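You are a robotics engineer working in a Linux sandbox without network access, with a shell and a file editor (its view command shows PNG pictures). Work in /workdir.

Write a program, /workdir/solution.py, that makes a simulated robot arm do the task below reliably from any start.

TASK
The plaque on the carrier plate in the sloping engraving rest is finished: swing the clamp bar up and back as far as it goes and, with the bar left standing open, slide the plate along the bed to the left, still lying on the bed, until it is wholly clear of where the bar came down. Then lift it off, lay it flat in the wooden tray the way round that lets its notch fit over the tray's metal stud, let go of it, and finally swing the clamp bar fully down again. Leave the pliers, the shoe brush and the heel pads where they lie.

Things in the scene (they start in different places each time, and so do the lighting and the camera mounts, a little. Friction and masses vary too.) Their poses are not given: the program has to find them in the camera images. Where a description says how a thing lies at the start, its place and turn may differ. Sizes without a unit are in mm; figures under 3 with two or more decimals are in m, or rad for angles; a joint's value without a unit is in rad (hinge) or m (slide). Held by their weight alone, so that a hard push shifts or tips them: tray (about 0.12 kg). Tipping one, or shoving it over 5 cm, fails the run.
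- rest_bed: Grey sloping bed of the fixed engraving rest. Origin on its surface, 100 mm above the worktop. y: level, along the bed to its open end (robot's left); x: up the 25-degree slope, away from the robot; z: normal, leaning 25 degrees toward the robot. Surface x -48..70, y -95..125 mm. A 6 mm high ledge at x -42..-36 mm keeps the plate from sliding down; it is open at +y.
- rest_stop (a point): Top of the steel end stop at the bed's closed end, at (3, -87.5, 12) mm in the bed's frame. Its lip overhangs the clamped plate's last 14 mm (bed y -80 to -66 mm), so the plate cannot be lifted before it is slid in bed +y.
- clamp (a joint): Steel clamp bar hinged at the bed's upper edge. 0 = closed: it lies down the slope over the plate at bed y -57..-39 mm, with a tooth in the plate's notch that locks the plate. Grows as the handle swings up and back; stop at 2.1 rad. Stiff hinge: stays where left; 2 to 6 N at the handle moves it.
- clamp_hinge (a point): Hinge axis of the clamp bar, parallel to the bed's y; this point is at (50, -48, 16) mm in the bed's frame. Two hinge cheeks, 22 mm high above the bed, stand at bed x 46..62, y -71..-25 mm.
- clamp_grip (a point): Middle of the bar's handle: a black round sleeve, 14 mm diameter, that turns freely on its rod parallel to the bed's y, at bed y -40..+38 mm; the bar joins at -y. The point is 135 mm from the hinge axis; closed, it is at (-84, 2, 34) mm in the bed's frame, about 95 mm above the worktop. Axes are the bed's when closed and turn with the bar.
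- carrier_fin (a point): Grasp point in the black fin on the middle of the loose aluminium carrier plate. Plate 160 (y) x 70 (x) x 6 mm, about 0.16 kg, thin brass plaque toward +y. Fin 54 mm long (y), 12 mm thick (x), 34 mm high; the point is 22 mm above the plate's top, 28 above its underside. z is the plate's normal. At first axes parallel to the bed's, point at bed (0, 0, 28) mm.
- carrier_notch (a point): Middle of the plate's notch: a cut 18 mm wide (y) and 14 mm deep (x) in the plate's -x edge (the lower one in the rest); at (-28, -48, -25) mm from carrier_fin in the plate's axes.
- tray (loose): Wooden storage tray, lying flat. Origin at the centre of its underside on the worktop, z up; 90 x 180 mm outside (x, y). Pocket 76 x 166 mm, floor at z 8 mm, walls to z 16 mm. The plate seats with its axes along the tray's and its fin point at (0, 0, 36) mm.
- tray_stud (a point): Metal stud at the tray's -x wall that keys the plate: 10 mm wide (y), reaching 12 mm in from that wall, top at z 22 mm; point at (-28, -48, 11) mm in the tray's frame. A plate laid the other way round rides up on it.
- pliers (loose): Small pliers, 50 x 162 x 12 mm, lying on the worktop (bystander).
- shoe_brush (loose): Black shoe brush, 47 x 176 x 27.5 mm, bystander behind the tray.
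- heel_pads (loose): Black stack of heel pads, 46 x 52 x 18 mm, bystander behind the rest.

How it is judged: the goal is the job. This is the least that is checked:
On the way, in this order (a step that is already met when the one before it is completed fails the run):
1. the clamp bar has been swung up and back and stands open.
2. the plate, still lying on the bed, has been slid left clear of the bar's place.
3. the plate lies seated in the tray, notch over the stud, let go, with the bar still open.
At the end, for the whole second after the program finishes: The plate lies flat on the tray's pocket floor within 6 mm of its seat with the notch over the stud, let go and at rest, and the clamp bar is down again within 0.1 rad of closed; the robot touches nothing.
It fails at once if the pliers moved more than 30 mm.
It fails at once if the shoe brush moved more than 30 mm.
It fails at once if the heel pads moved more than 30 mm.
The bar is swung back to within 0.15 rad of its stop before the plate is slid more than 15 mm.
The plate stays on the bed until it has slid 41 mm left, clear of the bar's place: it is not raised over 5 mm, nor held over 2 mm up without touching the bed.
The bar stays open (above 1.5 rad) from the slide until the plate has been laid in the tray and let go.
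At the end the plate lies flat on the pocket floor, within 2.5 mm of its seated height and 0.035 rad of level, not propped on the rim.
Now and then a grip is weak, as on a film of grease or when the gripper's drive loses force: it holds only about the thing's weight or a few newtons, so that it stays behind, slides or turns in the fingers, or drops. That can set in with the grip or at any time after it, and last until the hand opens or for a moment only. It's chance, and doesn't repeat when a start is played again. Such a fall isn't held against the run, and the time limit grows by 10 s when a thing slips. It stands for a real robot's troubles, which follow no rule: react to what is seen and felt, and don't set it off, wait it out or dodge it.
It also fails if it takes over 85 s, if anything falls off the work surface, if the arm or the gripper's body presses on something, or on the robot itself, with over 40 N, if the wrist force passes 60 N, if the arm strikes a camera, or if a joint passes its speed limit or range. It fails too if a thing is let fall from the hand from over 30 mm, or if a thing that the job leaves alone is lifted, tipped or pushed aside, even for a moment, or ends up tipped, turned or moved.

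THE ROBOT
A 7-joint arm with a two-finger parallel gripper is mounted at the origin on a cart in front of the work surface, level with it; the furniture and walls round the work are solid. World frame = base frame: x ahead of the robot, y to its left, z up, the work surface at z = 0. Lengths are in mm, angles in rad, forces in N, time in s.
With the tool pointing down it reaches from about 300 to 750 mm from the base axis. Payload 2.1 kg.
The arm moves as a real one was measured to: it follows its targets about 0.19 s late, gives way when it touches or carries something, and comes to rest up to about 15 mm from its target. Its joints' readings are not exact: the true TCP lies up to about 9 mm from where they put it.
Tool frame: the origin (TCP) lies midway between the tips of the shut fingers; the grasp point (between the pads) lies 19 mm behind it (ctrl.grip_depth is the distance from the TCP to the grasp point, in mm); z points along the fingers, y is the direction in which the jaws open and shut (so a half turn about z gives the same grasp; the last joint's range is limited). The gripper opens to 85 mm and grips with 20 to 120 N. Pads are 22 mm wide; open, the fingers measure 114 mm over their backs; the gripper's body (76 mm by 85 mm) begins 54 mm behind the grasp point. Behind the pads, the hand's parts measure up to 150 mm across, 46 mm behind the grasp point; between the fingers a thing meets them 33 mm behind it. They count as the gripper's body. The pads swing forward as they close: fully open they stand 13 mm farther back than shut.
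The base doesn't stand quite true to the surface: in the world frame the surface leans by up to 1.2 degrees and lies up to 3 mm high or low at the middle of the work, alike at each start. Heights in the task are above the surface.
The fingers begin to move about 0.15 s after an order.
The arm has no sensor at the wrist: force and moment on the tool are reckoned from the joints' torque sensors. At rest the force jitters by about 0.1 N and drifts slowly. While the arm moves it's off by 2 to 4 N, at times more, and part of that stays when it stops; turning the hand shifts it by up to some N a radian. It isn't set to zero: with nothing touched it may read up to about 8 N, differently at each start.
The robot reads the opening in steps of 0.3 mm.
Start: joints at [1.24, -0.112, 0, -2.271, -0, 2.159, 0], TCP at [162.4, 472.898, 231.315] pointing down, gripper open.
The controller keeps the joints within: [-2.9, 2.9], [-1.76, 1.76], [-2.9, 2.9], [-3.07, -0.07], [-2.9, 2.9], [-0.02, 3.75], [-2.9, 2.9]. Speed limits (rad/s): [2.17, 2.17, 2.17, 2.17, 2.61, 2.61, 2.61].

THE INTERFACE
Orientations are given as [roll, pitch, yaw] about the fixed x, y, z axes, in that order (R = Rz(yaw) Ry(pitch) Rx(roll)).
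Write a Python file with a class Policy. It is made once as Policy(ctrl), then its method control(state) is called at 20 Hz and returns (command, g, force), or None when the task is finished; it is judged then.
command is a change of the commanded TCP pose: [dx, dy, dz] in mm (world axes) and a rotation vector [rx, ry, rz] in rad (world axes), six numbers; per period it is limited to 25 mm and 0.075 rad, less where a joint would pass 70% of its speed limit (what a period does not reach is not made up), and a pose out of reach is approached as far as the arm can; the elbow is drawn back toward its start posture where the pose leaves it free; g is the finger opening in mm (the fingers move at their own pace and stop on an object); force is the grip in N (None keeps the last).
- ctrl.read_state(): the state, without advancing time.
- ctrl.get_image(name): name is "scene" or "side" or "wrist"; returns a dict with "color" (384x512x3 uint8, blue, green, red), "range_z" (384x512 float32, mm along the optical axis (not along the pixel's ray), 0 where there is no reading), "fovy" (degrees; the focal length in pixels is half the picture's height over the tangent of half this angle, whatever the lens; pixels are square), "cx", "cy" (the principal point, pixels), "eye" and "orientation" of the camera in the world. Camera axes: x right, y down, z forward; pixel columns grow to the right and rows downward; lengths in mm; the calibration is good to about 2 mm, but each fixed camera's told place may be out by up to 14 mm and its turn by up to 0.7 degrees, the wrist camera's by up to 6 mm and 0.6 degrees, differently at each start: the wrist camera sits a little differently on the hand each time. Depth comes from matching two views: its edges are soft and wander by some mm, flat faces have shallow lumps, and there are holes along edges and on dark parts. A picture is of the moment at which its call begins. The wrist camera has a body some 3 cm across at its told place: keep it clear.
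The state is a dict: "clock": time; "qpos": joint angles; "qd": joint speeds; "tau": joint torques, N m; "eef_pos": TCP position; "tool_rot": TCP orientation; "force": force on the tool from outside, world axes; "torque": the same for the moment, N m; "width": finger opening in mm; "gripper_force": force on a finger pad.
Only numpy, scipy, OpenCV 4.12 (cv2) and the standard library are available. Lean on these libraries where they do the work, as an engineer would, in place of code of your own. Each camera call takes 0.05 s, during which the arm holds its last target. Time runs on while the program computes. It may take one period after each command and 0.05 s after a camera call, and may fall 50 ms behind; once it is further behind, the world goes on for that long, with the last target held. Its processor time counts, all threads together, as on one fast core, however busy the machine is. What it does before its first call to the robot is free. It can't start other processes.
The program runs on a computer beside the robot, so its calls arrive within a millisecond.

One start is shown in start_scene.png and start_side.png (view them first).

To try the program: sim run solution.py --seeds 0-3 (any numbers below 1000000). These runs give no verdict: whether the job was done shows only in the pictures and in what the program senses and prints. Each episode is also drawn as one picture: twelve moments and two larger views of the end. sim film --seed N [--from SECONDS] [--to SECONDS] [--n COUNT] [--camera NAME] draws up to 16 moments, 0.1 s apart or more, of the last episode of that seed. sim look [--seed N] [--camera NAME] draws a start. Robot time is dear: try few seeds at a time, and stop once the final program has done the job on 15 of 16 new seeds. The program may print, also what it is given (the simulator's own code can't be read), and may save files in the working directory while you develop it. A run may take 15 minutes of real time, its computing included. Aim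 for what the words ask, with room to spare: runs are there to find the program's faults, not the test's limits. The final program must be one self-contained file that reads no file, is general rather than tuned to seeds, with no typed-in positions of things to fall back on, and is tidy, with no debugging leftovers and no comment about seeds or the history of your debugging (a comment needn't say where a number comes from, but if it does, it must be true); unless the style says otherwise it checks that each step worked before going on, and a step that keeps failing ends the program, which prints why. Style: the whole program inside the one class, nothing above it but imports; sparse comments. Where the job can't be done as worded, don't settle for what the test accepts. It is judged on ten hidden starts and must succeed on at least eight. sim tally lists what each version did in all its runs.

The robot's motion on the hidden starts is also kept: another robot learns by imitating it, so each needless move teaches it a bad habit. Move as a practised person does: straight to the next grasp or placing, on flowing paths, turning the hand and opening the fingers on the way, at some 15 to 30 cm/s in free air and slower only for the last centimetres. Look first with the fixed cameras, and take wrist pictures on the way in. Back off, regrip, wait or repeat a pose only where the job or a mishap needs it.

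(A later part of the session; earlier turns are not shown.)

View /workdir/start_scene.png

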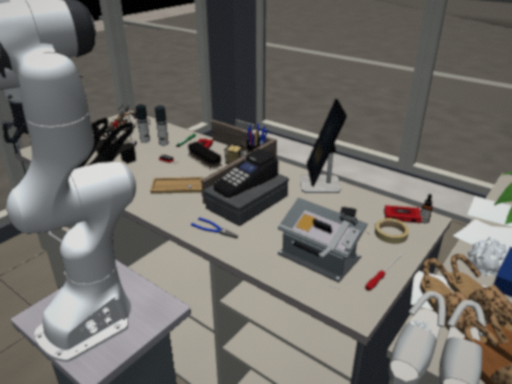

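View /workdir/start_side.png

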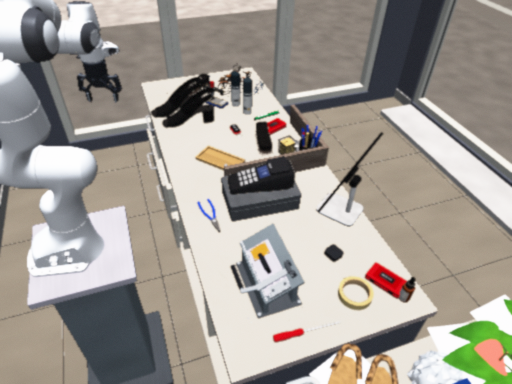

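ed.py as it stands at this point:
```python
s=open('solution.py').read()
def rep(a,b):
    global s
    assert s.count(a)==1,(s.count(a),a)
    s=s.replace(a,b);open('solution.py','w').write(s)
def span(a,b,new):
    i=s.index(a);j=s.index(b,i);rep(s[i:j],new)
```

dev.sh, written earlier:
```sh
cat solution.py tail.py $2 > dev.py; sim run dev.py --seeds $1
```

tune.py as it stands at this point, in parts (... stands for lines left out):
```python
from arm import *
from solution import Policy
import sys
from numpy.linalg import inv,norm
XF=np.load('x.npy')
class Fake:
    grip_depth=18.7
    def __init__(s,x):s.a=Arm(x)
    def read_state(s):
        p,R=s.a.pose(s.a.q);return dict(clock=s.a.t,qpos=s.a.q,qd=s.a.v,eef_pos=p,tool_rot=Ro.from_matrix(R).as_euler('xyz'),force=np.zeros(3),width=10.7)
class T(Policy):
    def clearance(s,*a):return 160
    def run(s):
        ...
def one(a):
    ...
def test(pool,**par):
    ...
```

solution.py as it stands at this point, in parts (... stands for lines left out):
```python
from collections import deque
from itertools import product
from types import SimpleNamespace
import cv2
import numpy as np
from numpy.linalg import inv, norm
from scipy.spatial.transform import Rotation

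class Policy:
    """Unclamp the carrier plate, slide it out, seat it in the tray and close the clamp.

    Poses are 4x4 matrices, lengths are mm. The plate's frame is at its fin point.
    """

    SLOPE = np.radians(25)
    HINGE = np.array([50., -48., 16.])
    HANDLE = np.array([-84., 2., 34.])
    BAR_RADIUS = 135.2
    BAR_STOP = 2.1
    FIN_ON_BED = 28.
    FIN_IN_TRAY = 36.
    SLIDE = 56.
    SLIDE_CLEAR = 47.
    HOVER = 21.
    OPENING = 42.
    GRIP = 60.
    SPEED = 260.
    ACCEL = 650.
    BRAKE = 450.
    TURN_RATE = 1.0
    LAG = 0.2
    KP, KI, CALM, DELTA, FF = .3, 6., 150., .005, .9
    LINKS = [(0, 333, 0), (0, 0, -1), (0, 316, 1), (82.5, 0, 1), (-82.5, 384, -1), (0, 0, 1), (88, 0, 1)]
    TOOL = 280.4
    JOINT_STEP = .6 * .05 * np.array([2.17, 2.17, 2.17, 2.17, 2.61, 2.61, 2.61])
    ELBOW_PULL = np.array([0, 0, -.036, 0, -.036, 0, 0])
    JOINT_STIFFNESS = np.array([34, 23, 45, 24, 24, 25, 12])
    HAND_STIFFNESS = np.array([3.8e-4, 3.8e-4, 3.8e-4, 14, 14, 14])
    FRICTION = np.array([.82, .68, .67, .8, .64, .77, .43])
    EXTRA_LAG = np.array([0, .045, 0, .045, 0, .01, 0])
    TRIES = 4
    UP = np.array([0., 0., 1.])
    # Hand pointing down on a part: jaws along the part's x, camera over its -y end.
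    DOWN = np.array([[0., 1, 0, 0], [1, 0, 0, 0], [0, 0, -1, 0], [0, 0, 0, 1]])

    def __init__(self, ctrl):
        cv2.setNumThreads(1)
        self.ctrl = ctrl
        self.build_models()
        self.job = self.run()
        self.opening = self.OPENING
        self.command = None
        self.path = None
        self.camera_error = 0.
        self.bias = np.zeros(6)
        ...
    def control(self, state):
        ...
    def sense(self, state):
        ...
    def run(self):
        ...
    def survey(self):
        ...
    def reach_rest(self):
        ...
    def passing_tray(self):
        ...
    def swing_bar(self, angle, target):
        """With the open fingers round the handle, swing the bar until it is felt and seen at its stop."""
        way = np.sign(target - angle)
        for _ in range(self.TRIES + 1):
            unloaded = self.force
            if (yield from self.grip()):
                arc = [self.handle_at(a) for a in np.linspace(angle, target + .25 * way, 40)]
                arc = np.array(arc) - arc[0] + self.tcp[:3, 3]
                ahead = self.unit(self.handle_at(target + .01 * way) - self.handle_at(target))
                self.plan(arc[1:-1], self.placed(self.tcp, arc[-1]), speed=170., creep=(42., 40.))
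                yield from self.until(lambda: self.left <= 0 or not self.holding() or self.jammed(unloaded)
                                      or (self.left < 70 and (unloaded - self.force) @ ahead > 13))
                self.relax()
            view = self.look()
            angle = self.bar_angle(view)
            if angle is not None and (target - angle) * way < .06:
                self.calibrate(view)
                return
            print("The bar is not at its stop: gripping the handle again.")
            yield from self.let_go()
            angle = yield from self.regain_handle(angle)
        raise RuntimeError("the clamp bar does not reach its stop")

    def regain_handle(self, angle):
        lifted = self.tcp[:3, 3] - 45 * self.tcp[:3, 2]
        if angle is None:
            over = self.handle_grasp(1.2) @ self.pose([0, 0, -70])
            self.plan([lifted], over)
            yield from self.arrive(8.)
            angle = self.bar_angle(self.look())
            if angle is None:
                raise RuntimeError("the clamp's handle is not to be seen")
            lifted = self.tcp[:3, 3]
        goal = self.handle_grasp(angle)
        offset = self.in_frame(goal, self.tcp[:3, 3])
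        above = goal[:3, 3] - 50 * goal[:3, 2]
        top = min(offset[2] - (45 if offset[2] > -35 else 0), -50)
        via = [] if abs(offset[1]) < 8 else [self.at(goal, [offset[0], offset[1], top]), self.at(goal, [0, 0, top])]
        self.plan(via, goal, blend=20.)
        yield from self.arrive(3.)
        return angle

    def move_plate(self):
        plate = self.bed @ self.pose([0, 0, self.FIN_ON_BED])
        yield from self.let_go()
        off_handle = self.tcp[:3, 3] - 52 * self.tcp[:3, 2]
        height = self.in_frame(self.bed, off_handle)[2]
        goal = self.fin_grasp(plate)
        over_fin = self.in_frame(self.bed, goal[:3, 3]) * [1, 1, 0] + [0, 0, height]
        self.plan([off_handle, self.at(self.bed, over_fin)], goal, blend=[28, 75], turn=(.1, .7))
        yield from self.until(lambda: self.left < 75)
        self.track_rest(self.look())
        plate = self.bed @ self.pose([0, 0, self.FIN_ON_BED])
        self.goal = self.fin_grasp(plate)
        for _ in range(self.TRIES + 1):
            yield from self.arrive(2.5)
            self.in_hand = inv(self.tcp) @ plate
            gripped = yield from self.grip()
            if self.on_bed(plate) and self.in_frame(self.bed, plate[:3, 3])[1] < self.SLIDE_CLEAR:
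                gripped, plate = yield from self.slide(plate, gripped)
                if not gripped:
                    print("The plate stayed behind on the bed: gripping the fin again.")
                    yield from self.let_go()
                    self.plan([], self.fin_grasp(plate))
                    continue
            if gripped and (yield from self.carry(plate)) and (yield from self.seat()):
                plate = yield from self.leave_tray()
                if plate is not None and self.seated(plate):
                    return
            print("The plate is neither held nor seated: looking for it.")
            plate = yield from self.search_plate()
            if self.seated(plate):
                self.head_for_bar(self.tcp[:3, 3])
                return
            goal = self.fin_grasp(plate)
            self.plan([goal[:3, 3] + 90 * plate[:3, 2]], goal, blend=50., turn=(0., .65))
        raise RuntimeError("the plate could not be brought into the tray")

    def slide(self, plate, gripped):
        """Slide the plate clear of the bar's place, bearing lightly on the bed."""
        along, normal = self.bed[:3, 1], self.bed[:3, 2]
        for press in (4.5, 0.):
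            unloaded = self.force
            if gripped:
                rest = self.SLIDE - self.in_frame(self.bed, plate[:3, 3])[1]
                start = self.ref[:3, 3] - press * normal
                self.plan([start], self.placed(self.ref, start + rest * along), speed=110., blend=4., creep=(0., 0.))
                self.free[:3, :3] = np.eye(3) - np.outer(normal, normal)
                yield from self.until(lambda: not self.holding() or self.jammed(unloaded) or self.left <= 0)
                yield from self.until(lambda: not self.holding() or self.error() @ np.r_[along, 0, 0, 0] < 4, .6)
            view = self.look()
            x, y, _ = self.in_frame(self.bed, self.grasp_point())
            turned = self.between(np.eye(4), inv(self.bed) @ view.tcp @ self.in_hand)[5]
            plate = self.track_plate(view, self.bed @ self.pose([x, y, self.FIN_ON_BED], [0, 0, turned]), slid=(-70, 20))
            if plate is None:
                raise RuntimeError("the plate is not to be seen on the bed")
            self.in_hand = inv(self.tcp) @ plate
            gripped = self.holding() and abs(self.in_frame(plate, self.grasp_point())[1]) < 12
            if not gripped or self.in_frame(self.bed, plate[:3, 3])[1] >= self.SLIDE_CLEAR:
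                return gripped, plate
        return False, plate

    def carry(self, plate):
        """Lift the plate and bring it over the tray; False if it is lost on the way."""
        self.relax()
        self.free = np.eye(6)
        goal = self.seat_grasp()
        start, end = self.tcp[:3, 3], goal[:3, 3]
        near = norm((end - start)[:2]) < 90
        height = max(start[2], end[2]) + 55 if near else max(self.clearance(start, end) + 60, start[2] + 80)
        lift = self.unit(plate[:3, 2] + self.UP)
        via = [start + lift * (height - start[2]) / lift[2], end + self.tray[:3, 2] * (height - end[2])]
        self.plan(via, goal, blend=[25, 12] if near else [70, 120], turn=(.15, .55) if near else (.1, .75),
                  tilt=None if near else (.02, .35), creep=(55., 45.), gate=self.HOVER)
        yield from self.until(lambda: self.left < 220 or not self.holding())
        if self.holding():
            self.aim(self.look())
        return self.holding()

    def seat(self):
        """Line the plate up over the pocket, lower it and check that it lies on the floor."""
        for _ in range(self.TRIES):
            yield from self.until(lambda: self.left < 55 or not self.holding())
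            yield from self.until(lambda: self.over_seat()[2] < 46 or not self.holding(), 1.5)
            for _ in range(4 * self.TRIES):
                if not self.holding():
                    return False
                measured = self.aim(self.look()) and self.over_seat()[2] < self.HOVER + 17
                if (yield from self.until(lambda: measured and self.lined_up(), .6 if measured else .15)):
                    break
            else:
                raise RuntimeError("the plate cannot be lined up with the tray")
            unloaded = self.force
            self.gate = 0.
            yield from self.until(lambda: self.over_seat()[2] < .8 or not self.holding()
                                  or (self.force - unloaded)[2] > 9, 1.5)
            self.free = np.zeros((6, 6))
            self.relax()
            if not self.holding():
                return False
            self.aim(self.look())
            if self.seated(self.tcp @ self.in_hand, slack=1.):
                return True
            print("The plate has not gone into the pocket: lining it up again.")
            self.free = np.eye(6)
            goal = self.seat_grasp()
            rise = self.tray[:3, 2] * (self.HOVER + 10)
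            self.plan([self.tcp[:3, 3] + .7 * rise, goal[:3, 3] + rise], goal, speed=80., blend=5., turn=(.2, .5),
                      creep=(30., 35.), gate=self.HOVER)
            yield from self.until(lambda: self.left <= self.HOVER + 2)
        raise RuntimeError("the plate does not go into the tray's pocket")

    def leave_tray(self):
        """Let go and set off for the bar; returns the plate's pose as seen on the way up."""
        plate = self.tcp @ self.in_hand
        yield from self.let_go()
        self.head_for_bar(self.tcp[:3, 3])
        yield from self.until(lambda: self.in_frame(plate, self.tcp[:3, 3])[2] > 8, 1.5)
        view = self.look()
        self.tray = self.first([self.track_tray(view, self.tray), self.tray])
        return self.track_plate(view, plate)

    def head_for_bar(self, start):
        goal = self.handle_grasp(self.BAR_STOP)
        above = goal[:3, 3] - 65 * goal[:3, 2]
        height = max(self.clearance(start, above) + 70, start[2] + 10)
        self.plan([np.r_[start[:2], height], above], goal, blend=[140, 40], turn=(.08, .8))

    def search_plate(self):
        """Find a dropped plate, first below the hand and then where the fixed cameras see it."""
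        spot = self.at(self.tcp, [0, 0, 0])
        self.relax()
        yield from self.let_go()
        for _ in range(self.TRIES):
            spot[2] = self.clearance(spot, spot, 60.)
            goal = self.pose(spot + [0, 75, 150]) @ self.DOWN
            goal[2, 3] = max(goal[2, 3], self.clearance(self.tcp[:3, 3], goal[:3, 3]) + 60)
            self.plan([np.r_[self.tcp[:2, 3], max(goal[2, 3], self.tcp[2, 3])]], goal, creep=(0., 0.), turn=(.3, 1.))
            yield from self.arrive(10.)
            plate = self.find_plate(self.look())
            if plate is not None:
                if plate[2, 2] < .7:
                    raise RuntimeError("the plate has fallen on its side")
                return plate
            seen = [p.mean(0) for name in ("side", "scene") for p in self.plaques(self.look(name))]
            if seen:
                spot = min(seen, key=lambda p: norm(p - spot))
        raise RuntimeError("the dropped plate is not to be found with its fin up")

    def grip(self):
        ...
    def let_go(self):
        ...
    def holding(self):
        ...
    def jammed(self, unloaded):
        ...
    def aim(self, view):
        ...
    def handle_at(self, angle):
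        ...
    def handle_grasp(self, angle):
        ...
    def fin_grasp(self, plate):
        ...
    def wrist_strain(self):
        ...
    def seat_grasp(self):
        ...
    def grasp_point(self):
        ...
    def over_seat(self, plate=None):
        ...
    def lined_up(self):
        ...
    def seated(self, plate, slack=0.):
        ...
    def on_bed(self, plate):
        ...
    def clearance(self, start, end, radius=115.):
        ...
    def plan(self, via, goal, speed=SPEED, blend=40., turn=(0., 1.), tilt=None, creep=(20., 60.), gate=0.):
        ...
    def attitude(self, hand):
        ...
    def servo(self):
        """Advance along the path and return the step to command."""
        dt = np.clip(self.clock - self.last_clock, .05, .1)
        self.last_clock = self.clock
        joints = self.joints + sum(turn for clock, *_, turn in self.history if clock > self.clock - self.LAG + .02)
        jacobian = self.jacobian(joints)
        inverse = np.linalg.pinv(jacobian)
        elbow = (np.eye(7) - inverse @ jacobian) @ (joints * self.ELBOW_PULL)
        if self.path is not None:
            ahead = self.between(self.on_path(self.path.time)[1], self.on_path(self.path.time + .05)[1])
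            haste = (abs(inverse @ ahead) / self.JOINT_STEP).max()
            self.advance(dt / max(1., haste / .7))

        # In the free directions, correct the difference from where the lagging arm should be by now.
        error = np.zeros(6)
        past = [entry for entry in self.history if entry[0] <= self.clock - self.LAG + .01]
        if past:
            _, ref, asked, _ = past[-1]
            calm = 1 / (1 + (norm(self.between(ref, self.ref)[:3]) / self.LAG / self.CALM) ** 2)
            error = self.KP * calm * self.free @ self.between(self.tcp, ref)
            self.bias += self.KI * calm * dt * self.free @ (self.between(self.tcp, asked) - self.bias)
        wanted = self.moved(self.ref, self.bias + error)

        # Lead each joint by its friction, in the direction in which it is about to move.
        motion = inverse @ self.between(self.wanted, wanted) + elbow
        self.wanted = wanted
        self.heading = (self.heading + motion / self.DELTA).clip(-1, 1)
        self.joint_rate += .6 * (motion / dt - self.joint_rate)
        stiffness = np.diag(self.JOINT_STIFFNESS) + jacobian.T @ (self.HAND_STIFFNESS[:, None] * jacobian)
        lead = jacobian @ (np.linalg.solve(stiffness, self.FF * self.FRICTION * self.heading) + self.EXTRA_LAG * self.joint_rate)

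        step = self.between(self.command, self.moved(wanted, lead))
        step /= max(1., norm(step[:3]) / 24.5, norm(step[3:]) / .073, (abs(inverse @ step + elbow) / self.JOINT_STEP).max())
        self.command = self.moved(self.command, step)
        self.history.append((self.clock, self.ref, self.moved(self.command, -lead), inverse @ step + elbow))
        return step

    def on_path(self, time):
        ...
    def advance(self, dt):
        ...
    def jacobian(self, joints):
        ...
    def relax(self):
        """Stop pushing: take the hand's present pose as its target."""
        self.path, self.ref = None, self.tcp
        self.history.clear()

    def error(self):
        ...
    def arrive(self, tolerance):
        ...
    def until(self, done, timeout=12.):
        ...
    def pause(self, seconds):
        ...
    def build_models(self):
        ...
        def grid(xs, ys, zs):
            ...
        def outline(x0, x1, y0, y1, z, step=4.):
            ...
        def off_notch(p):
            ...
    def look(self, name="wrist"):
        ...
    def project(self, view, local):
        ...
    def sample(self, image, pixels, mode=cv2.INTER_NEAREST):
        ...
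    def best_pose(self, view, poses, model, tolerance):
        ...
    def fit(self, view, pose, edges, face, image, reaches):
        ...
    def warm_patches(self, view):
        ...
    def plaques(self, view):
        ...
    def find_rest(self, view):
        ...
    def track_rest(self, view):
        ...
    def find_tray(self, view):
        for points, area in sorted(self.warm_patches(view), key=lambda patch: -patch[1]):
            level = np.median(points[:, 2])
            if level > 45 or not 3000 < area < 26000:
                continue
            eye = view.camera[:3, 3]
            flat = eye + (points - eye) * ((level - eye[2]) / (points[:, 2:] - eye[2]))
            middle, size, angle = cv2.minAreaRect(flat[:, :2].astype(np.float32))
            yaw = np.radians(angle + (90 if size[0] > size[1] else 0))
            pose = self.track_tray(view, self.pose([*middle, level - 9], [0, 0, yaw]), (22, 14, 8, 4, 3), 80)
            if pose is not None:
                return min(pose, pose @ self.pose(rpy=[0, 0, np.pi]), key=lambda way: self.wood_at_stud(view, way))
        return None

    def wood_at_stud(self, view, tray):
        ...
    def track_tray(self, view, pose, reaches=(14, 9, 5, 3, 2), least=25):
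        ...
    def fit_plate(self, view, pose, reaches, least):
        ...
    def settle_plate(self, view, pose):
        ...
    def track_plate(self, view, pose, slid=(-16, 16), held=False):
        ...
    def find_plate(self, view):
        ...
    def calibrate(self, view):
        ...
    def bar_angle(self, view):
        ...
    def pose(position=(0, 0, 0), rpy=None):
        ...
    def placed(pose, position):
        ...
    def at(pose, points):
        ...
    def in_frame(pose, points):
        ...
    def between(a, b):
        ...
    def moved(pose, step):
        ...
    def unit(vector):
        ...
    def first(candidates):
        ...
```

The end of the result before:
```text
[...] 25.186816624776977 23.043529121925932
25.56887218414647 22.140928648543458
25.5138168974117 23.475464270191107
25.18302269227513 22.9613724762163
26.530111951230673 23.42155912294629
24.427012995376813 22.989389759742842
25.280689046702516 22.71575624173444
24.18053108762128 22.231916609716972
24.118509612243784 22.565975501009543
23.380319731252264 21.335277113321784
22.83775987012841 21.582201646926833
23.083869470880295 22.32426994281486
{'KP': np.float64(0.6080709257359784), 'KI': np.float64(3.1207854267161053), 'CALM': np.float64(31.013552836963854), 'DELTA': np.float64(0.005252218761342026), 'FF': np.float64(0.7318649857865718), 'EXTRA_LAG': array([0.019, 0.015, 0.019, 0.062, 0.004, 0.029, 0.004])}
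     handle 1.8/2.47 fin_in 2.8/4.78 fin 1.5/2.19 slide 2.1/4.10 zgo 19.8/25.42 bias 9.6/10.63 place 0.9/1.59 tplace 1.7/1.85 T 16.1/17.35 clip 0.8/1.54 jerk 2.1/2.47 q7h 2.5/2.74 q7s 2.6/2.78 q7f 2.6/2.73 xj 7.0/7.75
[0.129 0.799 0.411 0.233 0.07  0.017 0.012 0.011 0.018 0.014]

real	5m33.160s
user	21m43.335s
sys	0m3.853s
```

```bash
cd /workdir; python3 - <<'E'
from ed import *
span("        stiffness = np.diag(","\n        step = self.between(self.command","""        stiffness = np.diag(self.JOINT_STIFFNESS) + jacobian.T @ (self.HAND_STIFFNESS[:, None] * jacobian)
        damping = np.diag(self.JOINT_DAMPING) + jacobian.T @ (self.HAND_DAMPING[:, None] * jacobian)
        drag = self.FF * self.FRICTION * self.heading + damping @ self.joint_rate
        lead = jacobian @ (np.linalg.solve(stiffness, drag) - self.TD * self.joint_rate)
""")
span("    EXTRA_LAG = ","    TRIES","""    JOINT_DAMPING = np.array([4.5, 5.5, 5.4, 5.3, 2.4, 2.2, 1.6])
    HAND_DAMPING = np.array([3.9e-5, 3.9e-5, 3.9e-5, 1.9, 1.9, 1.9])
    TD = .15
""")
rep(".3, 6., 150., .005, .9",".4, 4., 70., .005, .8")
E
python3 tune.py "TD=.12" "TD=.14" "TD=.16" "TD=.16,LAG=.25" "TD=.18,LAG=.25" "TD=.14,LAG=.25"  "TD=.16,LAG=.25,CALM=35" "TD=.14,CALM=35" "TD=.14,CALM=35,FF=.95"
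```

```text
{'TD': 0.12}
     handle 2.7/3.69 fin_in 7.8/10.53 fin 1.9/2.62 slide 2.5/3.87 zgo 22.2/27.11 bias 9.7/11.05 place 1.3/2.15 tplace 1.5/1.95 T 15.6/16.80 clip 0.8/1.41 jerk 2.0/2.28 q7h 2.5/2.74 q7s 2.6/2.81 q7f 2.6/2.77 xj 7.2/7.91
{'TD': 0.14}
     handle 2.7/4.49 fin_in 8.4/11.35 fin 2.9/4.76 slide 2.5/4.10 zgo 22.9/30.08 bias 9.9/11.45 place 1.4/2.13 tplace 1.5/1.95 T 15.9/16.95 clip 0.7/1.12 jerk 1.9/2.12 q7h 2.5/2.75 q7s 2.6/2.84 q7f 2.6/2.77 xj 7.5/8.12
{'TD': 0.16}
     handle 1.1/3.36 fin_in 9.2/12.21 fin 2.3/3.95 slide 1.7/5.77 zgo 24.5/32.88 bias 10.9/12.85 place 1.5/2.36 tplace 1.5/2.00 T 16.7/18.00 clip 0.7/0.87 jerk 1.7/1.99 q7h 2.5/2.75 q7s 2.6/2.87 q7f 2.6/2.73 xj 7.6/8.74
{'TD': 0.16, 'LAG': 0.25}
     handle 2.2/3.23 fin_in 7.7/10.04 fin 1.9/2.67 slide 2.7/4.29 zgo 23.1/32.52 bias 9.3/10.53 place 1.3/2.65 tplace 1.6/1.95 T 15.9/17.05 clip 0.7/0.94 jerk 1.5/1.78 q7h 2.5/2.74 q7s 2.6/2.79 q7f 2.6/2.77 xj 6.8/7.46
{'TD': 0.18, 'LAG': 0.25}
     handle 3.2/4.42 fin_in 8.5/10.97 fin 2.3/3.53 slide 2.8/4.46 zgo 24.1/32.55 bias 9.6/10.52 place 1.5/2.95 tplace 1.6/1.95 T 16.0/17.20 clip 0.6/0.77 jerk 1.5/1.78 q7h 2.5/2.75 q7s 2.6/2.81 q7f 2.6/2.76 xj 7.1/7.98
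{'TD': 0.14, 'LAG': 0.25}
     handle 1.8/2.94 fin_in 7.0/9.24 fin 1.9/2.66 slide 2.6/3.87 zgo 22.7/32.36 bias 10.1/10.84 place 1.1/2.92 tplace 1.6/1.90 T 15.9/17.15 clip 0.7/1.13 jerk 1.7/1.98 q7h 2.5/2.74 q7s 2.6/2.78 q7f 2.6/2.77 xj 6.5/6.99
{'TD': 0.16, 'LAG': 0.25, 'CALM': 35}
     handle 2.0/2.87 fin_in 5.6/7.73 fin 1.7/2.56 slide 2.9/4.92 zgo 21.4/32.03 bias 8.6/9.57 place 1.0/2.58 tplace 1.6/2.10 T 16.3/17.55 clip 0.7/0.89 jerk 1.5/1.72 q7h 2.5/2.74 q7s 2.6/2.78 q7f 2.6/2.76 xj 6.4/7.21
{'TD': 0.14, 'CALM': 35}
     handle 2.7/3.42 fin_in 5.6/9.22 fin 1.8/2.90 slide 3.1/5.19 zgo 21.9/32.07 bias 8.4/9.42 place 1.0/2.02 tplace 1.6/1.95 T 16.1/18.15 clip 0.7/1.11 jerk 1.8/1.96 q7h 2.5/2.74 q7s 2.6/2.80 q7f 2.6/2.75 xj 6.6/7.38
{'TD': 0.14, 'CALM': 35, 'FF': 0.95}
     handle 2.5/3.52 fin_in 5.1/7.87 fin 1.9/3.15 slide 2.5/4.33 zgo 22.4/31.38 bias 8.7/9.93 place 1.2/2.66 tplace 1.5/1.90 T 16.0/17.40 clip 0.7/1.36 jerk 1.9/2.07 q7h 2.5/2.74 q7s 2.6/2.82 q7f 2.6/2.75 xj 6.9/7.79
```

```bash
cd /workdir; python3 - <<'E'
from ed import *
span("        damping = np.diag(","\n        step = self.between(self.command","""        lead = jacobian @ (np.linalg.solve(stiffness, self.FRICTION * self.heading) + self.EXTRA_LAG * self.joint_rate)
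""")
span("    SLOPE = ","    def __init__",'''    SLOPE = np.radians(25)
    HINGE = np.array([50., -48., 16.])
    HANDLE = np.array([-84., 2., 34.])
    BAR_RADIUS = 135.2
    BAR_STOP = 2.1
    FIN_ON_BED = 28.
    FIN_IN_TRAY = 36.
    SLIDE = 56.
    SLIDE_CLEAR = 47.
    HOVER = 21.
    OPENING = 42.
    GRIP = 60.
    TRIES = 4

    SPEED = 260.
    ACCEL = 650.
    BRAKE = 450.
    TURN_RATE = 1.

    # The arm: links as (a, d, twist in quarter turns), and a model of how it follows its targets.
    LINKS = [(0, 333, 0), (0, 0, -1), (0, 316, 1), (82.5, 0, 1), (-82.5, 384, -1), (0, 0, 1), (88, 0, 1)]
    TOOL = 280.4
    LAG = .2
    EXTRA_LAG = np.array([.015, .02, .015, .06, .004, .025, .004])
    JOINT_STEP = .6 * .05 * np.array([2.17, 2.17, 2.17, 2.17, 2.61, 2.61, 2.61])
    ELBOW_PULL = np.array([0, 0, -.036, 0, -.036, 0, 0])
    JOINT_STIFFNESS = np.array([34, 23, 45, 24, 24, 25, 12])
    HAND_STIFFNESS = np.array([3.8e-4, 3.8e-4, 3.8e-4, 14, 14, 14])
    FRICTION = np.array([.64, .53, .52, .62, .5, .6, .34])

    UP = np.array([0., 0., 1.])
    # Hand pointing down on a part: jaws along the part's x, camera over its -y end.
    DOWN = np.array([[0., 1, 0, 0], [1, 0, 0, 0], [0, 0, -1, 0], [0, 0, 0, 1]])

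''')
rep("self.LAG / self.CALM","self.LAG / 38")
rep("self.KP * calm",".55 * calm")
rep("self.KI * calm","3.3 * calm")
rep("motion / self.DELTA","motion / .005")
span("            yield from self.until(lambda: self.left < 55","            unloaded = self.force\n            self.gate","""            if not (yield from self.line_up()):
                return False
""")
rep("""    def leave_tray(self):""",'''    def line_up(self):
        """Keep correcting the aim on the way down, until the plate is close over the pocket and true to it."""
        yield from self.until(lambda: self.left < 55 or not self.holding())
        yield from self.until(lambda: self.over_seat()[2] < 48 or not self.holding(), 1.5)
        deadline = self.clock + 6
        while self.holding():
            if self.clock > deadline:
                raise RuntimeError("the plate cannot be lined up with the tray")
            trusted = self.aim(self.look()) and self.over_seat()[2] < 33 and norm(self.over_seat()[:2]) < 3.5
            if (yield from self.until(lambda: trusted and self.lined_up(), .25)):
                return True
        return False

    def leave_tray(self):''')
rep("creep=(55., 45.)","creep=(55., 38.)")
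span("    def regain_handle","    def move_plate",'''    def regain_handle(self, angle):
        if angle is None:
            self.plan([self.at(self.tcp, [0, 0, -60])], self.handle_grasp(1.2) @ self.pose([0, 0, -80]))
            yield from self.arrive(8.)
            angle = self.bar_angle(self.look())
            if angle is None:
                raise RuntimeError("the clamp's handle is not to be seen")
        goal = self.handle_grasp(angle)
        x, y, z = self.in_frame(goal, self.tcp[:3, 3])
        clear = min(z, -45)
        self.plan([] if abs(y) < 8 else self.at(goal, [[x, y, clear], [0, 0, clear]]), goal, blend=15.)
        yield from self.arrive(3.)
        return angle

''')
rep("spot = self.at(self.tcp, [0, 0, 0])","spot = self.tcp[:3, 3].copy()")
rep("[0, 75, 150]","[0, 55, 150]")
rep("self.head_for_bar(self.tcp[:3, 3])\n                return","self.head_for_bar()\n                return")
rep("self.head_for_bar(self.tcp[:3, 3])\n","self.head_for_bar()\n")
rep("""    def head_for_bar(self, start):
        goal = self.handle_grasp(self.BAR_STOP)""","""    def head_for_bar(self):
        start, goal = self.tcp[:3, 3], self.handle_grasp(self.BAR_STOP)""")
rep("(22, 14, 8, 4, 3), 80)","(22, 14, 8, 4, 3), 65)")
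E
python3 tune.py ""; sh dev.sh 4-11 | grep -v -e ' rest ' -e drawn -e printed: -e '    cam'
```

```text
{}
     handle 2.1/2.55 fin_in 3.1/5.32 fin 1.3/1.77 slide 2.1/3.78 zgo 21.8/26.44 bias 10.0/10.74 place 0.8/2.03 tplace 1.6/1.90 T 15.8/17.15 clip 0.8/1.54 jerk 2.1/2.46 q7h 2.5/2.74 q7s 2.6/2.79 q7f 2.6/2.77 xj 7.1/7.97
seed 4: ran (27.5 s)
  peaks (forces smoothed over 0.04 s; joint_speed as a share of its limit): {'wrist_N': 16.02, 'joint_speed': 0.48}
    TAG d6d9
    7.80 bar 2.101
    11.65 slid True bed [543.6, -325.0, 105.8, -1.9, -26.3, -7.6] [3.0, 55.9, 28.2, 0.4, -0.6, 0.3]
    14.55 aim False hand [-0.4, -0.2, -13.9, -0.2, 0.2, -0.0] tray [500.7, 420.3, 0.8, -0.1, -1.2, -0.7] off [   7.9 -110.2  196.4] [-0.  -1.5  0.2]
    15.50 aim True hand [-0.8, 0.1, -13.7, -0.0, 0.1, -0.1] tray [501.9, 412.8, -3.0, -0.4, -1.6, -0.8] off [-4.   2.6 50.4] [-0.3  0.9 -0.1]
    15.75 aim True hand [-0.9, -0.1, -13.9, -0.2, 0.1, -0.2] tray [501.9, 412.6, -3.0, -0.3, -1.4, -0.9] off [ 0.3  0.4 47.4] [-0.3 -0.1 -0.1]
    16.00 aim True hand [-0.9, -0.0, -13.8, -0.4, 0.1, -0.1] tray [501.5, 412.7, -3.0, -0.3, -1.6, -0.8] off [ 1.4 -2.4 36.6] [-0.4 -0.4 -0.2]
    16.25 aim True hand [-1.0, -0.1, -13.8, -0.1, 0.2, -0.1] tray [501.7, 412.7, -3.2, -0.4, -1.5, -1.0] off [ 0.5 -2.7 25.9] [-0.2  0.   0. ]
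    16.50 aim True hand [-0.9, -0.2, -13.9, -0.3, 0.3, -0.2] tray [501.6, 412.9, -3.1, -0.2, -1.5, -0.9] off [-0.6 -1.7 17.9] [-0.2  0.   0.1]
    17.25 aim True hand [-0.9, -0.1, -14.0, -0.1, 0.5, -0.1] tray [501.2, 412.9, -3.2, -0.3, -1.4, -0.8] off [ 0.4 -0.2  0.3] [ 0.2  0.2 -0.2]
    17.25 seated True [0.4, -0.2, 36.3, 0.2, 0.2, -0.2]
    18.00 seated True [1.7, 0.9, 36.5, 0.5, 0.0, -0.1]
    25.05 bar -0.011
    Done: the plate is in the tray and the bar is down.
    weak [] 0 q7 -2.60 bias [4. 5. 6.]
seed 5: ran (26.05 s)
  peaks (forces smoothed over 0.04 s; joint_speed as a share of its limit): {'wrist_N': 14.91, 'joint_speed': 0.56}
    TAG 097b
    7.60 bar 2.09
    11.45 slid True bed [555.5, -300.5, 106.2, -1.8, -25.8, -3.5] [3.2, 55.2, 28.5, 0.4, -0.5, -0.0]
    13.95 aim False hand [-0.6, 0.2, -14.4, -0.1, 0.3, 0.4] tray [563.5, 316.0, 1.0, 0.0, -1.1, -23.7] off [ 38.3 -96.  203.3] [ 0.3 -1.3  1.3]
    14.90 aim True hand [-0.8, 0.3, -14.2, -0.2, 0.2, 0.3] tray [563.8, 311.2, -0.5, -0.1, -1.4, -23.7] off [-4.3  0.5 48. ] [-0.4  0.3 -0.2]
    15.15 aim True hand [-0.7, 0.2, -14.3, -0.2, 0.2, 0.3] tray [563.6, 311.1, -0.6, -0.1, -1.5, -23.7] off [ 0.2 -0.3 44.2] [-0.3  0.  -0.3]
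    15.40 aim True hand [-0.8, 0.4, -14.2, 0.1, 0.1, 0.4] tray [563.6, 311.1, -0.8, -0.1, -1.4, -23.8] off [ 2.3 -1.8 36.5] [-0.2 -0.1 -0.1]
    15.65 aim True hand [-0.7, 0.2, -14.2, -0.0, -0.0, 0.3] tray [563.6, 311.3, -0.6, -0.1, -1.5, -23.8] off [ 0.6 -1.3 23.9] [-0.4 -0.2  0.1]
    16.30 aim True hand [-0.6, 0.2, -14.2, 0.1, -0.2, 0.3] tray [563.2, 311.6, -0.5, -0.1, -1.5, -23.7] off [ 0.1 -1.5  0.3] [-0.2  0.1 -0. ]
    16.30 seated True [0.1, -1.5, 36.3, -0.2, 0.1, -0.0]
    17.05 seated True [0.3, -0.9, 36.5, 0.5, -0.1, -0.1]
    23.60 bar -0.01
    Done: the plate is in the tray and the bar is down.
    weak [] 0 q7 -2.63 bias [4. 5. 6.]
seed 6: ran (25.85 s)
  peaks (forces smoothed over 0.04 s; joint_speed as a share of its limit): {'wrist_N': 15.81, 'joint_speed': 0.48}
    TAG 61ff
    7.35 bar 2.1
    11.20 slid True bed [538.0, -254.5, 112.1, -1.6, -26.1, -1.2] [2.5, 55.3, 28.3, 0.5, -0.6, 0.4]
    13.80 aim True hand [0.1, -0.4, -14.4, -0.4, 0.3, -0.0] tray [522.0, 354.9, 4.7, -1.3, -1.6, 32.9] off [-46.  -77.2 209.3] [-0.5 -0.4 -1.3]
    14.75 aim True hand [-0.0, -0.4, -14.3, -0.3, 0.3, -0.1] tray [521.7, 356.5, 5.9, -1.1, -1.1, 33.2] off [-5.5 -1.3 44.9] [-0.4  0.3 -0.4]
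    15.00 aim True hand [-0.1, -0.3, -14.4, -0.2, 0.4, -0.1] tray [521.6, 356.3, 5.7, -1.0, -1.0, 33.2] off [-2.  -4.  42.9] [-0.5 -0.1 -0.4]
    15.25 aim True hand [-0.1, -0.3, -14.4, -0.2, 0.4, -0.1] tray [521.5, 356.3, 5.7, -1.1, -1.0, 33.2] off [-0.7 -2.9 36.5] [-0.3  0.2 -0.1]
    15.50 aim True hand [0.0, -0.1, -14.3, 0.1, 0.2, -0.1] tray [521.5, 356.5, 5.8, -1.0, -1.0, 33.2] off [-1.2 -0.8 23.1] [-0.5  0.6  0. ]
    16.20 aim True hand [0.0, -0.4, -14.3, 0.0, 0.4, -0.1] tray [521.2, 356.6, 5.6, -0.9, -1.0, 33.1] off [ 0.9 -0.4  0.6] [ 0.1 -0.1  0.2]
    16.20 seated True [0.9, -0.4, 36.6, 0.1, -0.1, 0.2]
    17.00 seated True [1.5, -0.2, 36.5, 0.5, 0.0, 0.0]
    23.40 bar -0.006
    Done: the plate is in the tray and the bar is down.
    weak [] 0 q7 -2.70 bias [4. 5. 2.]
seed 7: ran (24.35 s)
  peaks (forces smoothed over 0.04 s; joint_speed as a share of its limit): {'wrist_N': 15.65, 'joint_speed': 0.47}
    TAG 577a
    7.20 bar 2.091
    11.05 slid True bed [563.2, -214.3, 109.2, -1.5, -25.9, -4.3] [2.8, 53.5, 28.2, 0.4, -0.3, 0.5]
    12.90 aim True hand [-0.2, 0.1, -14.4, -0.1, 0.3, -0.3] tray [433.4, 226.1, 2.4, 0.1, -1.5, -19.4] off [ 75.4 -90.4 175.4] [-0.1  0.   3.9]
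    14.00 aim True hand [-0.2, 0.1, -14.5, -0.1, 0.4, -0.2] tray [433.4, 228.5, 2.5, 0.2, -1.2, -19.0] off [-2.1 -7.1 46.8] [-0.3 -0.3 -0.7]
    14.25 aim True hand [-0.3, 0.0, -14.4, -0.1, 0.1, -0.2] tray [433.8, 228.4, 2.3, 0.1, -1.3, -19.1] off [ 0.3 -2.1 43.6] [-0.4 -0.1 -0.3]
    14.50 aim True hand [-0.3, 0.2, -14.3, -0.0, 0.2, -0.2] tray [433.5, 228.5, 2.3, 0.2, -1.3, -19.0] off [ 0.6 -0.  33.3] [-0.2 -0.  -0.1]
    14.75 aim True hand [-0.3, 0.2, -14.3, 0.1, 0.3, -0.2] tray [433.6, 228.5, 2.2, 0.3, -1.3, -19.1] off [ 0.6 -0.2 21.9] [-0.1  0.1 -0. ]
    15.40 aim True hand [-0.3, 0.1, -14.4, 0.3, 0.5, -0.2] tray [433.3, 228.6, 2.1, 0.1, -1.2, -19.0] off [-0.3 -0.2  0.4] [ 0.4  0.2 -0. ]
    15.40 seated True [-0.3, -0.2, 36.4, 0.4, 0.2, -0.0]
    16.20 seated True [1.1, 0.8, 36.6, 0.5, 0.1, -0.1]
    21.90 bar -0.01
    Done: the plate is in the tray and the bar is down.
    weak [] 0 q7 -2.44 bias [4. 5. 3.]
seed 8: ran (25.75 s)
  peaks (forces smoothed over 0.04 s; joint_speed as a share of its limit): {'wrist_N': 15.15, 'joint_speed': 0.44}
    TAG e0cc
    7.35 bar 2.09
    11.15 slid True bed [568.4, -214.8, 108.9, -1.7, -25.6, 7.7] [4.4, 55.4, 28.5, 0.5, -0.0, 0.1]
    13.75 aim False hand [0.2, 0.3, -14.1, 0.3, 2.9, 0.3] tray [551.4, 396.9, 4.7, 0.1, -0.8, -21.5] off [ 34.5 -90.5 206.6] [ 0.6 -1.6  1.6]
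    14.70 aim True hand [-0.4, 0.4, -14.0, 0.1, 3.0, 0.3] tray [549.9, 391.9, 3.3, 0.1, -1.2, -21.7] off [-1.3  1.1 47. ] [-0.3  0.  -0.1]
    14.95 aim True hand [-0.4, 0.4, -14.0, 0.4, 2.9, 0.3] tray [549.9, 391.7, 3.2, 0.0, -1.2, -21.7] off [ 2.9 -0.3 43.8] [-0.2 -0.  -0.1]
    15.20 aim True hand [-0.5, 0.4, -14.1, 0.4, 3.0, 0.2] tray [549.9, 391.9, 3.2, 0.1, -1.2, -21.8] off [ 1.5 -1.3 34.8] [-0.1 -0.2  0. ]
    15.45 aim True hand [-0.4, 0.3, -14.1, 0.1, 2.8, 0.2] tray [549.7, 392.0, 3.3, 0.1, -1.2, -21.8] off [ 0.5 -1.2 23.7] [-0.3 -0.5  0. ]
    16.10 aim True hand [-0.3, 0.3, -14.1, 0.1, 3.2, 0.2] tray [549.4, 392.2, 3.2, 0.0, -1.2, -21.7] off [-0.  -1.7  0.3] [ 0.3 -0.  -0.1]
    16.10 seated True [-0.0, -1.7, 36.3, 0.3, -0.0, -0.1]
    16.90 seated True [0.5, 0.3, 36.4, 0.4, -0.1, -0.1]
    23.30 bar -0.007
    Done: the plate is in the tray and the bar is down.
    weak [] 0 q7 -2.72 bias [3. 4. 6.]
seed 9: ran (26.9 s)
  peaks (forces smoothed over 0.04 s; joint_speed as a share of its limit): {'wrist_N': 16.49, 'joint_speed': 0.45}
    TAG 8bf9
    7.85 bar 2.102
    11.80 slid True bed [597.3, -289.9, 111.2, -2.4, -25.2, 8.0] [4.3, 56.2, 28.4, 0.4, -0.3, 0.2]
    14.35 aim True hand [1.3, -0.0, -13.3, -0.0, 4.1, 0.2] tray [460.9, 324.8, 3.4, -0.1, -1.8, -39.3] off [ 80.8 -63.1 200.4] [ 0.8 -0.7  2.8]
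    15.35 aim True hand [1.2, -0.1, -13.2, -0.2, 4.0, 0.1] tray [459.9, 327.2, 3.4, 0.2, -1.3, -39.2] off [ 1.1 -5.  46.8] [-0.6 -0.9 -0.4]
    15.60 aim True hand [0.8, 0.1, -13.2, -0.1, 4.0, 0.2] tray [460.5, 327.5, 3.3, 0.1, -1.2, -39.0] off [ 3.1 -4.6 44. ] [-0.1 -0.9 -0.5]
    15.85 aim True hand [0.8, -0.1, -13.2, -0.2, 4.0, 0.1] tray [460.4, 327.7, 3.0, 0.0, -1.3, -39.1] off [ 2.9 -3.1 36.4] [-0.1 -0.5 -0.2]
    16.10 aim True hand [0.9, 0.1, -13.2, -0.0, 3.9, 0.2] tray [460.1, 328.0, 3.0, 0.0, -1.3, -39.0] off [ 1.9 -0.2 23.7] [-0.2 -0.  -0.1]
    16.90 aim True hand [0.9, 0.1, -13.1, 0.1, 4.0, 0.1] tray [459.9, 328.2, 2.7, 0.0, -1.3, -39.0] off [0.7 1.2 0.7] [0.2 0.1 0.1]
    16.90 seated True [0.7, 1.2, 36.7, 0.2, 0.1, 0.1]
    17.70 seated True [0.6, 1.8, 36.5, 0.6, -0.0, -0.1]
    24.45 bar -0.016
    Done: the plate is in the tray and the bar is down.
    weak [] 0 q7 -2.66 bias [4. 4. 7.]
seed 10: ran (26.75 s)
  peaks (forces smoothed over 0.04 s; joint_speed as a share of its limit): {'wrist_N': 15.15, 'joint_speed': 0.58}
    TAG 7fc2
    7.50 bar 2.103
    11.30 slid True bed [520.0, -316.1, 106.8, -1.7, -26.3, -6.3] [2.2, 56.0, 28.2, 0.2, -0.8, 0.3]
    14.00 aim False hand [0.5, -0.5, -14.3, -0.4, 0.0, 0.1] tray [443.6, 352.6, 1.7, 0.1, -1.4, -14.0] off [  39.5 -106.5  194.1] [-0.1 -1.3  0.7]
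    15.00 aim True hand [0.1, -0.4, -14.4, -0.1, 0.1, 0.0] tray [438.9, 349.0, -1.8, -0.2, -1.7, -14.0] off [ 1.1 -0.8 50.5] [-0.1  0.9 -0.1]
    15.25 aim True hand [0.2, -0.3, -14.5, -0.2, 0.0, 0.1] tray [438.8, 349.0, -1.8, -0.1, -1.7, -14.0] off [ 2.9 -0.3 46.2] [-0.2  0.2 -0.2]
    15.50 aim True hand [0.2, -0.4, -14.3, -0.3, -0.1, 0.0] tray [437.6, 349.5, -1.8, -0.1, -1.7, -13.7] off [-0.1 -0.3 35.5] [-0.4 -0.3 -0.4]
    15.75 aim True hand [0.2, -0.5, -14.5, -0.3, 0.0, -0.0] tray [437.9, 349.4, -2.1, -0.2, -1.7, -13.8] off [ 1.  -1.6 25.6] [ 0.  -0.1 -0.2]
    16.00 aim True hand [0.1, -0.6, -14.4, -0.2, -0.1, -0.1] tray [437.7, 349.5, -2.0, -0.1, -1.7, -13.8] off [ 1.6 -3.2 17.6] [-0.3  0.1  0.1]
    16.25 aim True hand [0.2, -0.3, -14.4, 0.0, -0.1, -0.0] tray [437.7, 349.6, -2.1, -0.2, -1.7, -13.8] off [-1.   0.4 17.4] [-0.1  0.2  0.1]
    16.95 aim True hand [0.2, -0.5, -14.4, -0.2, 0.1, -0.1] tray [437.1, 349.7, -2.1, -0.1, -1.6, -13.8] off [0.7 0.2 0.4] [ 0.1 -0.3 -0. ]
    16.95 seated True [0.7, 0.2, 36.4, 0.1, -0.3, -0.0]
    17.70 seated True [1.1, 0.4, 36.7, 0.5, -0.1, -0.0]
    24.30 bar -0.008
    Done: the plate is in the tray and the bar is down.
    weak [] 0 q7 -2.73 bias [4. 5. 6.]
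seed 11: ran (25.7 s)
  peaks (forces smoothed over 0.04 s; joint_speed as a share of its limit): {'wrist_N': 16.8, 'joint_speed': 0.44}
    TAG a65b
    7.20 bar 2.092
    11.05 slid True bed [508.9, -246.8, 105.9, -1.3, -25.6, -9.3] [3.3, 55.5, 27.8, 0.4, 0.1, 0.4]
    13.40 aim False hand [2.1, 0.1, -14.2, 0.1, 0.2, 0.2] tray [476.5, 330.7, 0.8, -0.1, -0.7, 1.8] off [   2.7 -107.6  188.5] [-0.6 -1.3 -0.6]
    14.35 aim True hand [1.5, 0.1, -14.1, 0.2, 0.2, 0.1] tray [474.5, 326.6, -0.2, -0.5, -0.8, 2.1] off [-1.8  0.1 48.5] [-0.   0.7 -0.4]
    14.60 aim True hand [1.5, 0.0, -14.0, 0.1, 0.1, 0.0] tray [474.4, 326.7, -0.1, -0.4, -0.8, 2.1] off [ 0.4 -0.4 44.8] [-0.3  0.1 -0.3]
    14.85 aim True hand [1.5, 0.1, -14.1, 0.2, 0.2, 0.1] tray [474.2, 326.7, -0.1, -0.4, -0.7, 2.1] off [-0.1 -0.2 37.7] [-0.2 -0.1 -0.2]
    15.10 aim True hand [1.6, 0.1, -14.0, 0.4, 0.1, 0.1] tray [474.7, 326.7, -0.2, -0.5, -0.8, 2.0] off [ 0.5 -2.7 26.2] [-0.1  0.3 -0.1]
    15.35 aim True hand [1.5, 0.1, -14.1, 0.2, 0.1, 0.1] tray [474.6, 327.0, -0.3, -0.5, -0.8, 2.0] off [ 0.1 -2.1 17.8] [-0.  -0.   0.2]
    16.15 aim True hand [1.6, -0.1, -14.2, 0.1, 0.2, 0.0] tray [474.8, 327.1, -0.5, -0.5, -0.8, 1.9] off [0.4 0.1 0.7] [ 0.  -0.1 -0. ]
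    16.15 seated True [0.4, 0.1, 36.7, 0.0, -0.1, -0.0]
    16.95 seated True [2.4, 1.9, 36.3, 0.5, 0.1, 0.1]
    23.25 bar -0.013
    Done: the plate is in the tray and the bar is down.
    weak [] 0 q7 -2.54 bias [4. 6. 4.]
8 run
```

```bash
cd /workdir; python3 - <<'E'
from ed import *
rep("""        self.path, self.ref = None, self.tcp
        self.history.clear()
""","""        self.path, self.ref, self.wanted = None, self.tcp, self.moved(self.tcp, self.bias)
        self.heading, self.joint_rate = np.zeros(7), np.zeros(7)
        self.history.clear()
""")
E
cat > fault.sh <<'E'
# usage: fault.sh name seed "cond1:dur,cond2:dur"
cat solution.py tail.py > f_$1.py; cat >> f_$1.py <<F

Dev = Policy
class Policy(Dev):
    FAULTS = [$3]
    off = -1
    def control(s, st):
        r = Dev.control(s, st)
        if r is None: return r
        w = s.where()
        if s.FAULTS and s.opening == 0 and s.clock > s.off and eval(s.FAULTS[0][0]):
            s.off = s.clock + s.FAULTS[0][1]; print('%.2f FAULT' % s.clock, s.FAULTS.pop(0), s.f(s.tcp))
        if s.opening > 0: s.off = -1
        return r[0], (17 if s.clock < s.off else r[1]), r[2]
    def search_plate(s):
        p = yield from Dev.search_plate(s); print('%.2f found' % s.clock, s.f(p), 'bed', s.f(inv(s.bed) @ p)); return p
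F
sim run f_$1.py --seeds $2 | grep -v -e ' rest ' -e printed: -e '    cam' -e ' aim True' > f_$1.log
E
sh fault.sh a 12 "(\"w=='swing_bar/until'\",.9),(\"'slide' in w\",.9),(\"w=='swing_bar/until' and s.left<110 and s.clock>20\",.8)" &
sh fault.sh b 13 "(\"'slide' in w and s.left<25\",.5),(\"'carry' in w and s.tcp[2,3]>145\",.5),(\"'line_up' in w and s.over_seat()[2]<70\",.5)" &
sh fault.sh c 14 "(\"'carry' in w and s.tcp[1,3]>-20\",.5)" &
sh fault.sh d 15 "(\"'carry' in w and s.tcp[1,3]>-150 and s.tcp[2,3]>190\",.5)" &
wait; cat f_?.log
```

```text
seed 12: stopped at 31.92 s: the arm or the gripper's body pressed on something with over 40 N (gripper body on sleeve_c0) (31.92 s)
  peaks (forces smoothed over 0.04 s; joint_speed as a share of its limit): {'wrist_N': 14.23, 'joint_speed': 0.44}
    TAG f8c6
    4.75 FAULT ("w=='swing_bar/until'", 0.9) [400.3, -264.0, 86.2, 168.4, 1.2, 83.4]
    5.90 bar 0.001
    The bar is not at its stop: gripping the handle again.
    11.05 bar 2.11
    14.00 FAULT ("'slide' in w", 0.9) [479.2, -274.1, 124.2, 154.0, 2.9, 82.7]
    14.80 slid False bed [484.9, -274.6, 112.9, -1.6, -26.2, -6.0] [1.4, 3.4, 27.3, 0.5, -0.1, -0.0]
    The plate stayed behind on the bed: gripping the fin again.
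    16.85 slid False bed [484.9, -274.6, 112.9, -1.6, -26.2, -6.0] [1.3, 7.7, 27.4, 0.5, -0.3, -0.1]
    The plate stayed behind on the bed: gripping the fin again.
    19.25 slid True bed [484.9, -274.6, 112.9, -1.6, -26.2, -6.0] [4.3, 53.1, 27.9, 0.5, -0.7, 0.1]
    21.85 aim False hand [2.3, 0.5, -13.8, -0.1, 1.8, 0.1] tray [484.9, 385.0, 10.3, -0.4, -1.2, 4.2] off [  -9.5 -125.3  181. ] [-0.7 -1.5 -0.1]
    24.60 seated True [0.2, -0.3, 36.6, 0.4, -0.0, 0.0]
    25.40 seated True [0.9, 0.4, 36.6, 0.5, -0.0, 0.0]
    30.90 FAULT ("w=='swing_bar/until' and s.left<110 and s.clock>20", 0.8) [406.3, -255.9, 188.4, 168.3, 0.9, 83.5]
seed 12 drawn, picture: /workdir/pics/film_24_12.png
1 run
seed 13: ran (32.3 s)
  peaks (forces smoothed over 0.04 s; joint_speed as a share of its limit): {'wrist_N': 17.84, 'joint_speed': 0.47}
    TAG 4dba
    7.40 bar 2.101
    10.85 FAULT ("'slide' in w and s.left<25", 0.5) [601.0, -207.4, 125.3, 153.6, 2.0, 85.1]
    11.25 slid False bed [605.5, -211.1, 112.0, -2.1, -26.1, -4.0] [1.9, 23.2, 27.9, 0.3, 0.3, 0.1]
    The plate stayed behind on the bed: gripping the fin again.
    13.05 slid True bed [605.5, -211.1, 112.0, -2.1, -26.1, -4.0] [4.2, 55.4, 28.3, 0.5, 0.4, 0.3]
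    13.55 FAULT ("'carry' in w and s.tcp[2,3]>145", 0.5) [602.0, -149.9, 146.0, 155.3, 1.6, 85.9]
    The plate is neither held nor seated: looking for it.
    15.45 found [503.0, -143.9, 41.6, -0.3, -0.9, -12.3] bed [-127.1, 60.4, -13.9, -2.1, 25.3, -8.2]
    15.45 seated False [-232.3, -420.3, 30.2, 0.1, -0.1, -41.8]
    21.15 FAULT ("'line_up' in w and s.over_seat()[2]<70", 0.5) [495.8, 323.6, 97.0, -179.9, 0.8, 119.8]
    The plate is neither held nor seated: looking for it.
    23.50 found [502.8, 326.6, 42.9, -0.9, -0.4, 29.5] bed [-156.2, 528.9, 18.8, 16.0, 19.9, 36.9]
    23.50 seated True [-1.6, -4.1, 37.5, 0.7, 0.2, -0.2]
    29.85 bar -0.011
    Done: the plate is in the tray and the bar is down.
    weak [] 0 q7 -2.24 bias [5. 6. 9.]
seed 13 drawn, picture: /workdir/pics/film_27_13.png
1 run
seed 14: ran (18.75 s)
  peaks (forces smoothed over 0.04 s; joint_speed as a share of its limit): {'wrist_N': 18.14, 'joint_speed': 0.59}
    TAG 2fe9
    7.45 bar 2.112
    11.45 slid True bed [534.2, -209.8, 109.6, -1.9, -26.1, 9.9] [1.5, 55.1, 28.0, 0.3, -0.6, 0.1]
    13.70 FAULT ("'carry' in w and s.tcp[1,3]>-20", 0.5) [482.6, -11.2, 216.9, 177.8, 11.4, 83.4]
    14.25 aim False hand [4.1, -0.0, -14.1, -0.2, 12.0, 0.1] tray [441.3, 239.9, 2.6, 0.0, -1.8, -46.4] off [109.5 -62.3 188.9] [ 1.9 -0.6 17.2]
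    The plate is neither held nor seated: looking for it.
    15.85 found [462.6, 95.8, 35.8, -0.0, -1.7, -15.6] bed [-48.8, 315.1, -47.7, -9.9, 22.6, -26.9]
    15.85 seated False [120.1, -84.0, 29.4, 0.9, -0.1, 30.8]
    Stopped: the hand is blocked on its way
    weak [] 0 q7 -2.69 bias [3. 6. 8.]
seed 14 drawn, picture: /workdir/pics/film_26_14.png
1 run
seed 15: ran (16.2 s)
  peaks (forces smoothed over 0.04 s; joint_speed as a share of its limit): {'wrist_N': 18.04, 'joint_speed': 0.48}
    TAG df0c
    7.20 bar 2.112
    11.10 slid True bed [474.1, -228.3, 110.8, -0.9, -26.3, -9.1] [2.4, 52.5, 27.3, 0.3, -0.2, 0.2]
    12.10 FAULT ("'carry' in w and s.tcp[1,3]>-150 and s.tcp[2,3]>190", 0.5) [467.5, -134.3, 191.2, 162.2, 1.4, 82.0]
    The plate is neither held nor seated: looking for it.
    Stopped: the dropped plate is not to be found with its fin up
    weak [10.35] 5 q7 -2.64 bias [3. 8. 5.]
seed 15 drawn, picture: /workdir/pics/film_25_15.png
1 run
```

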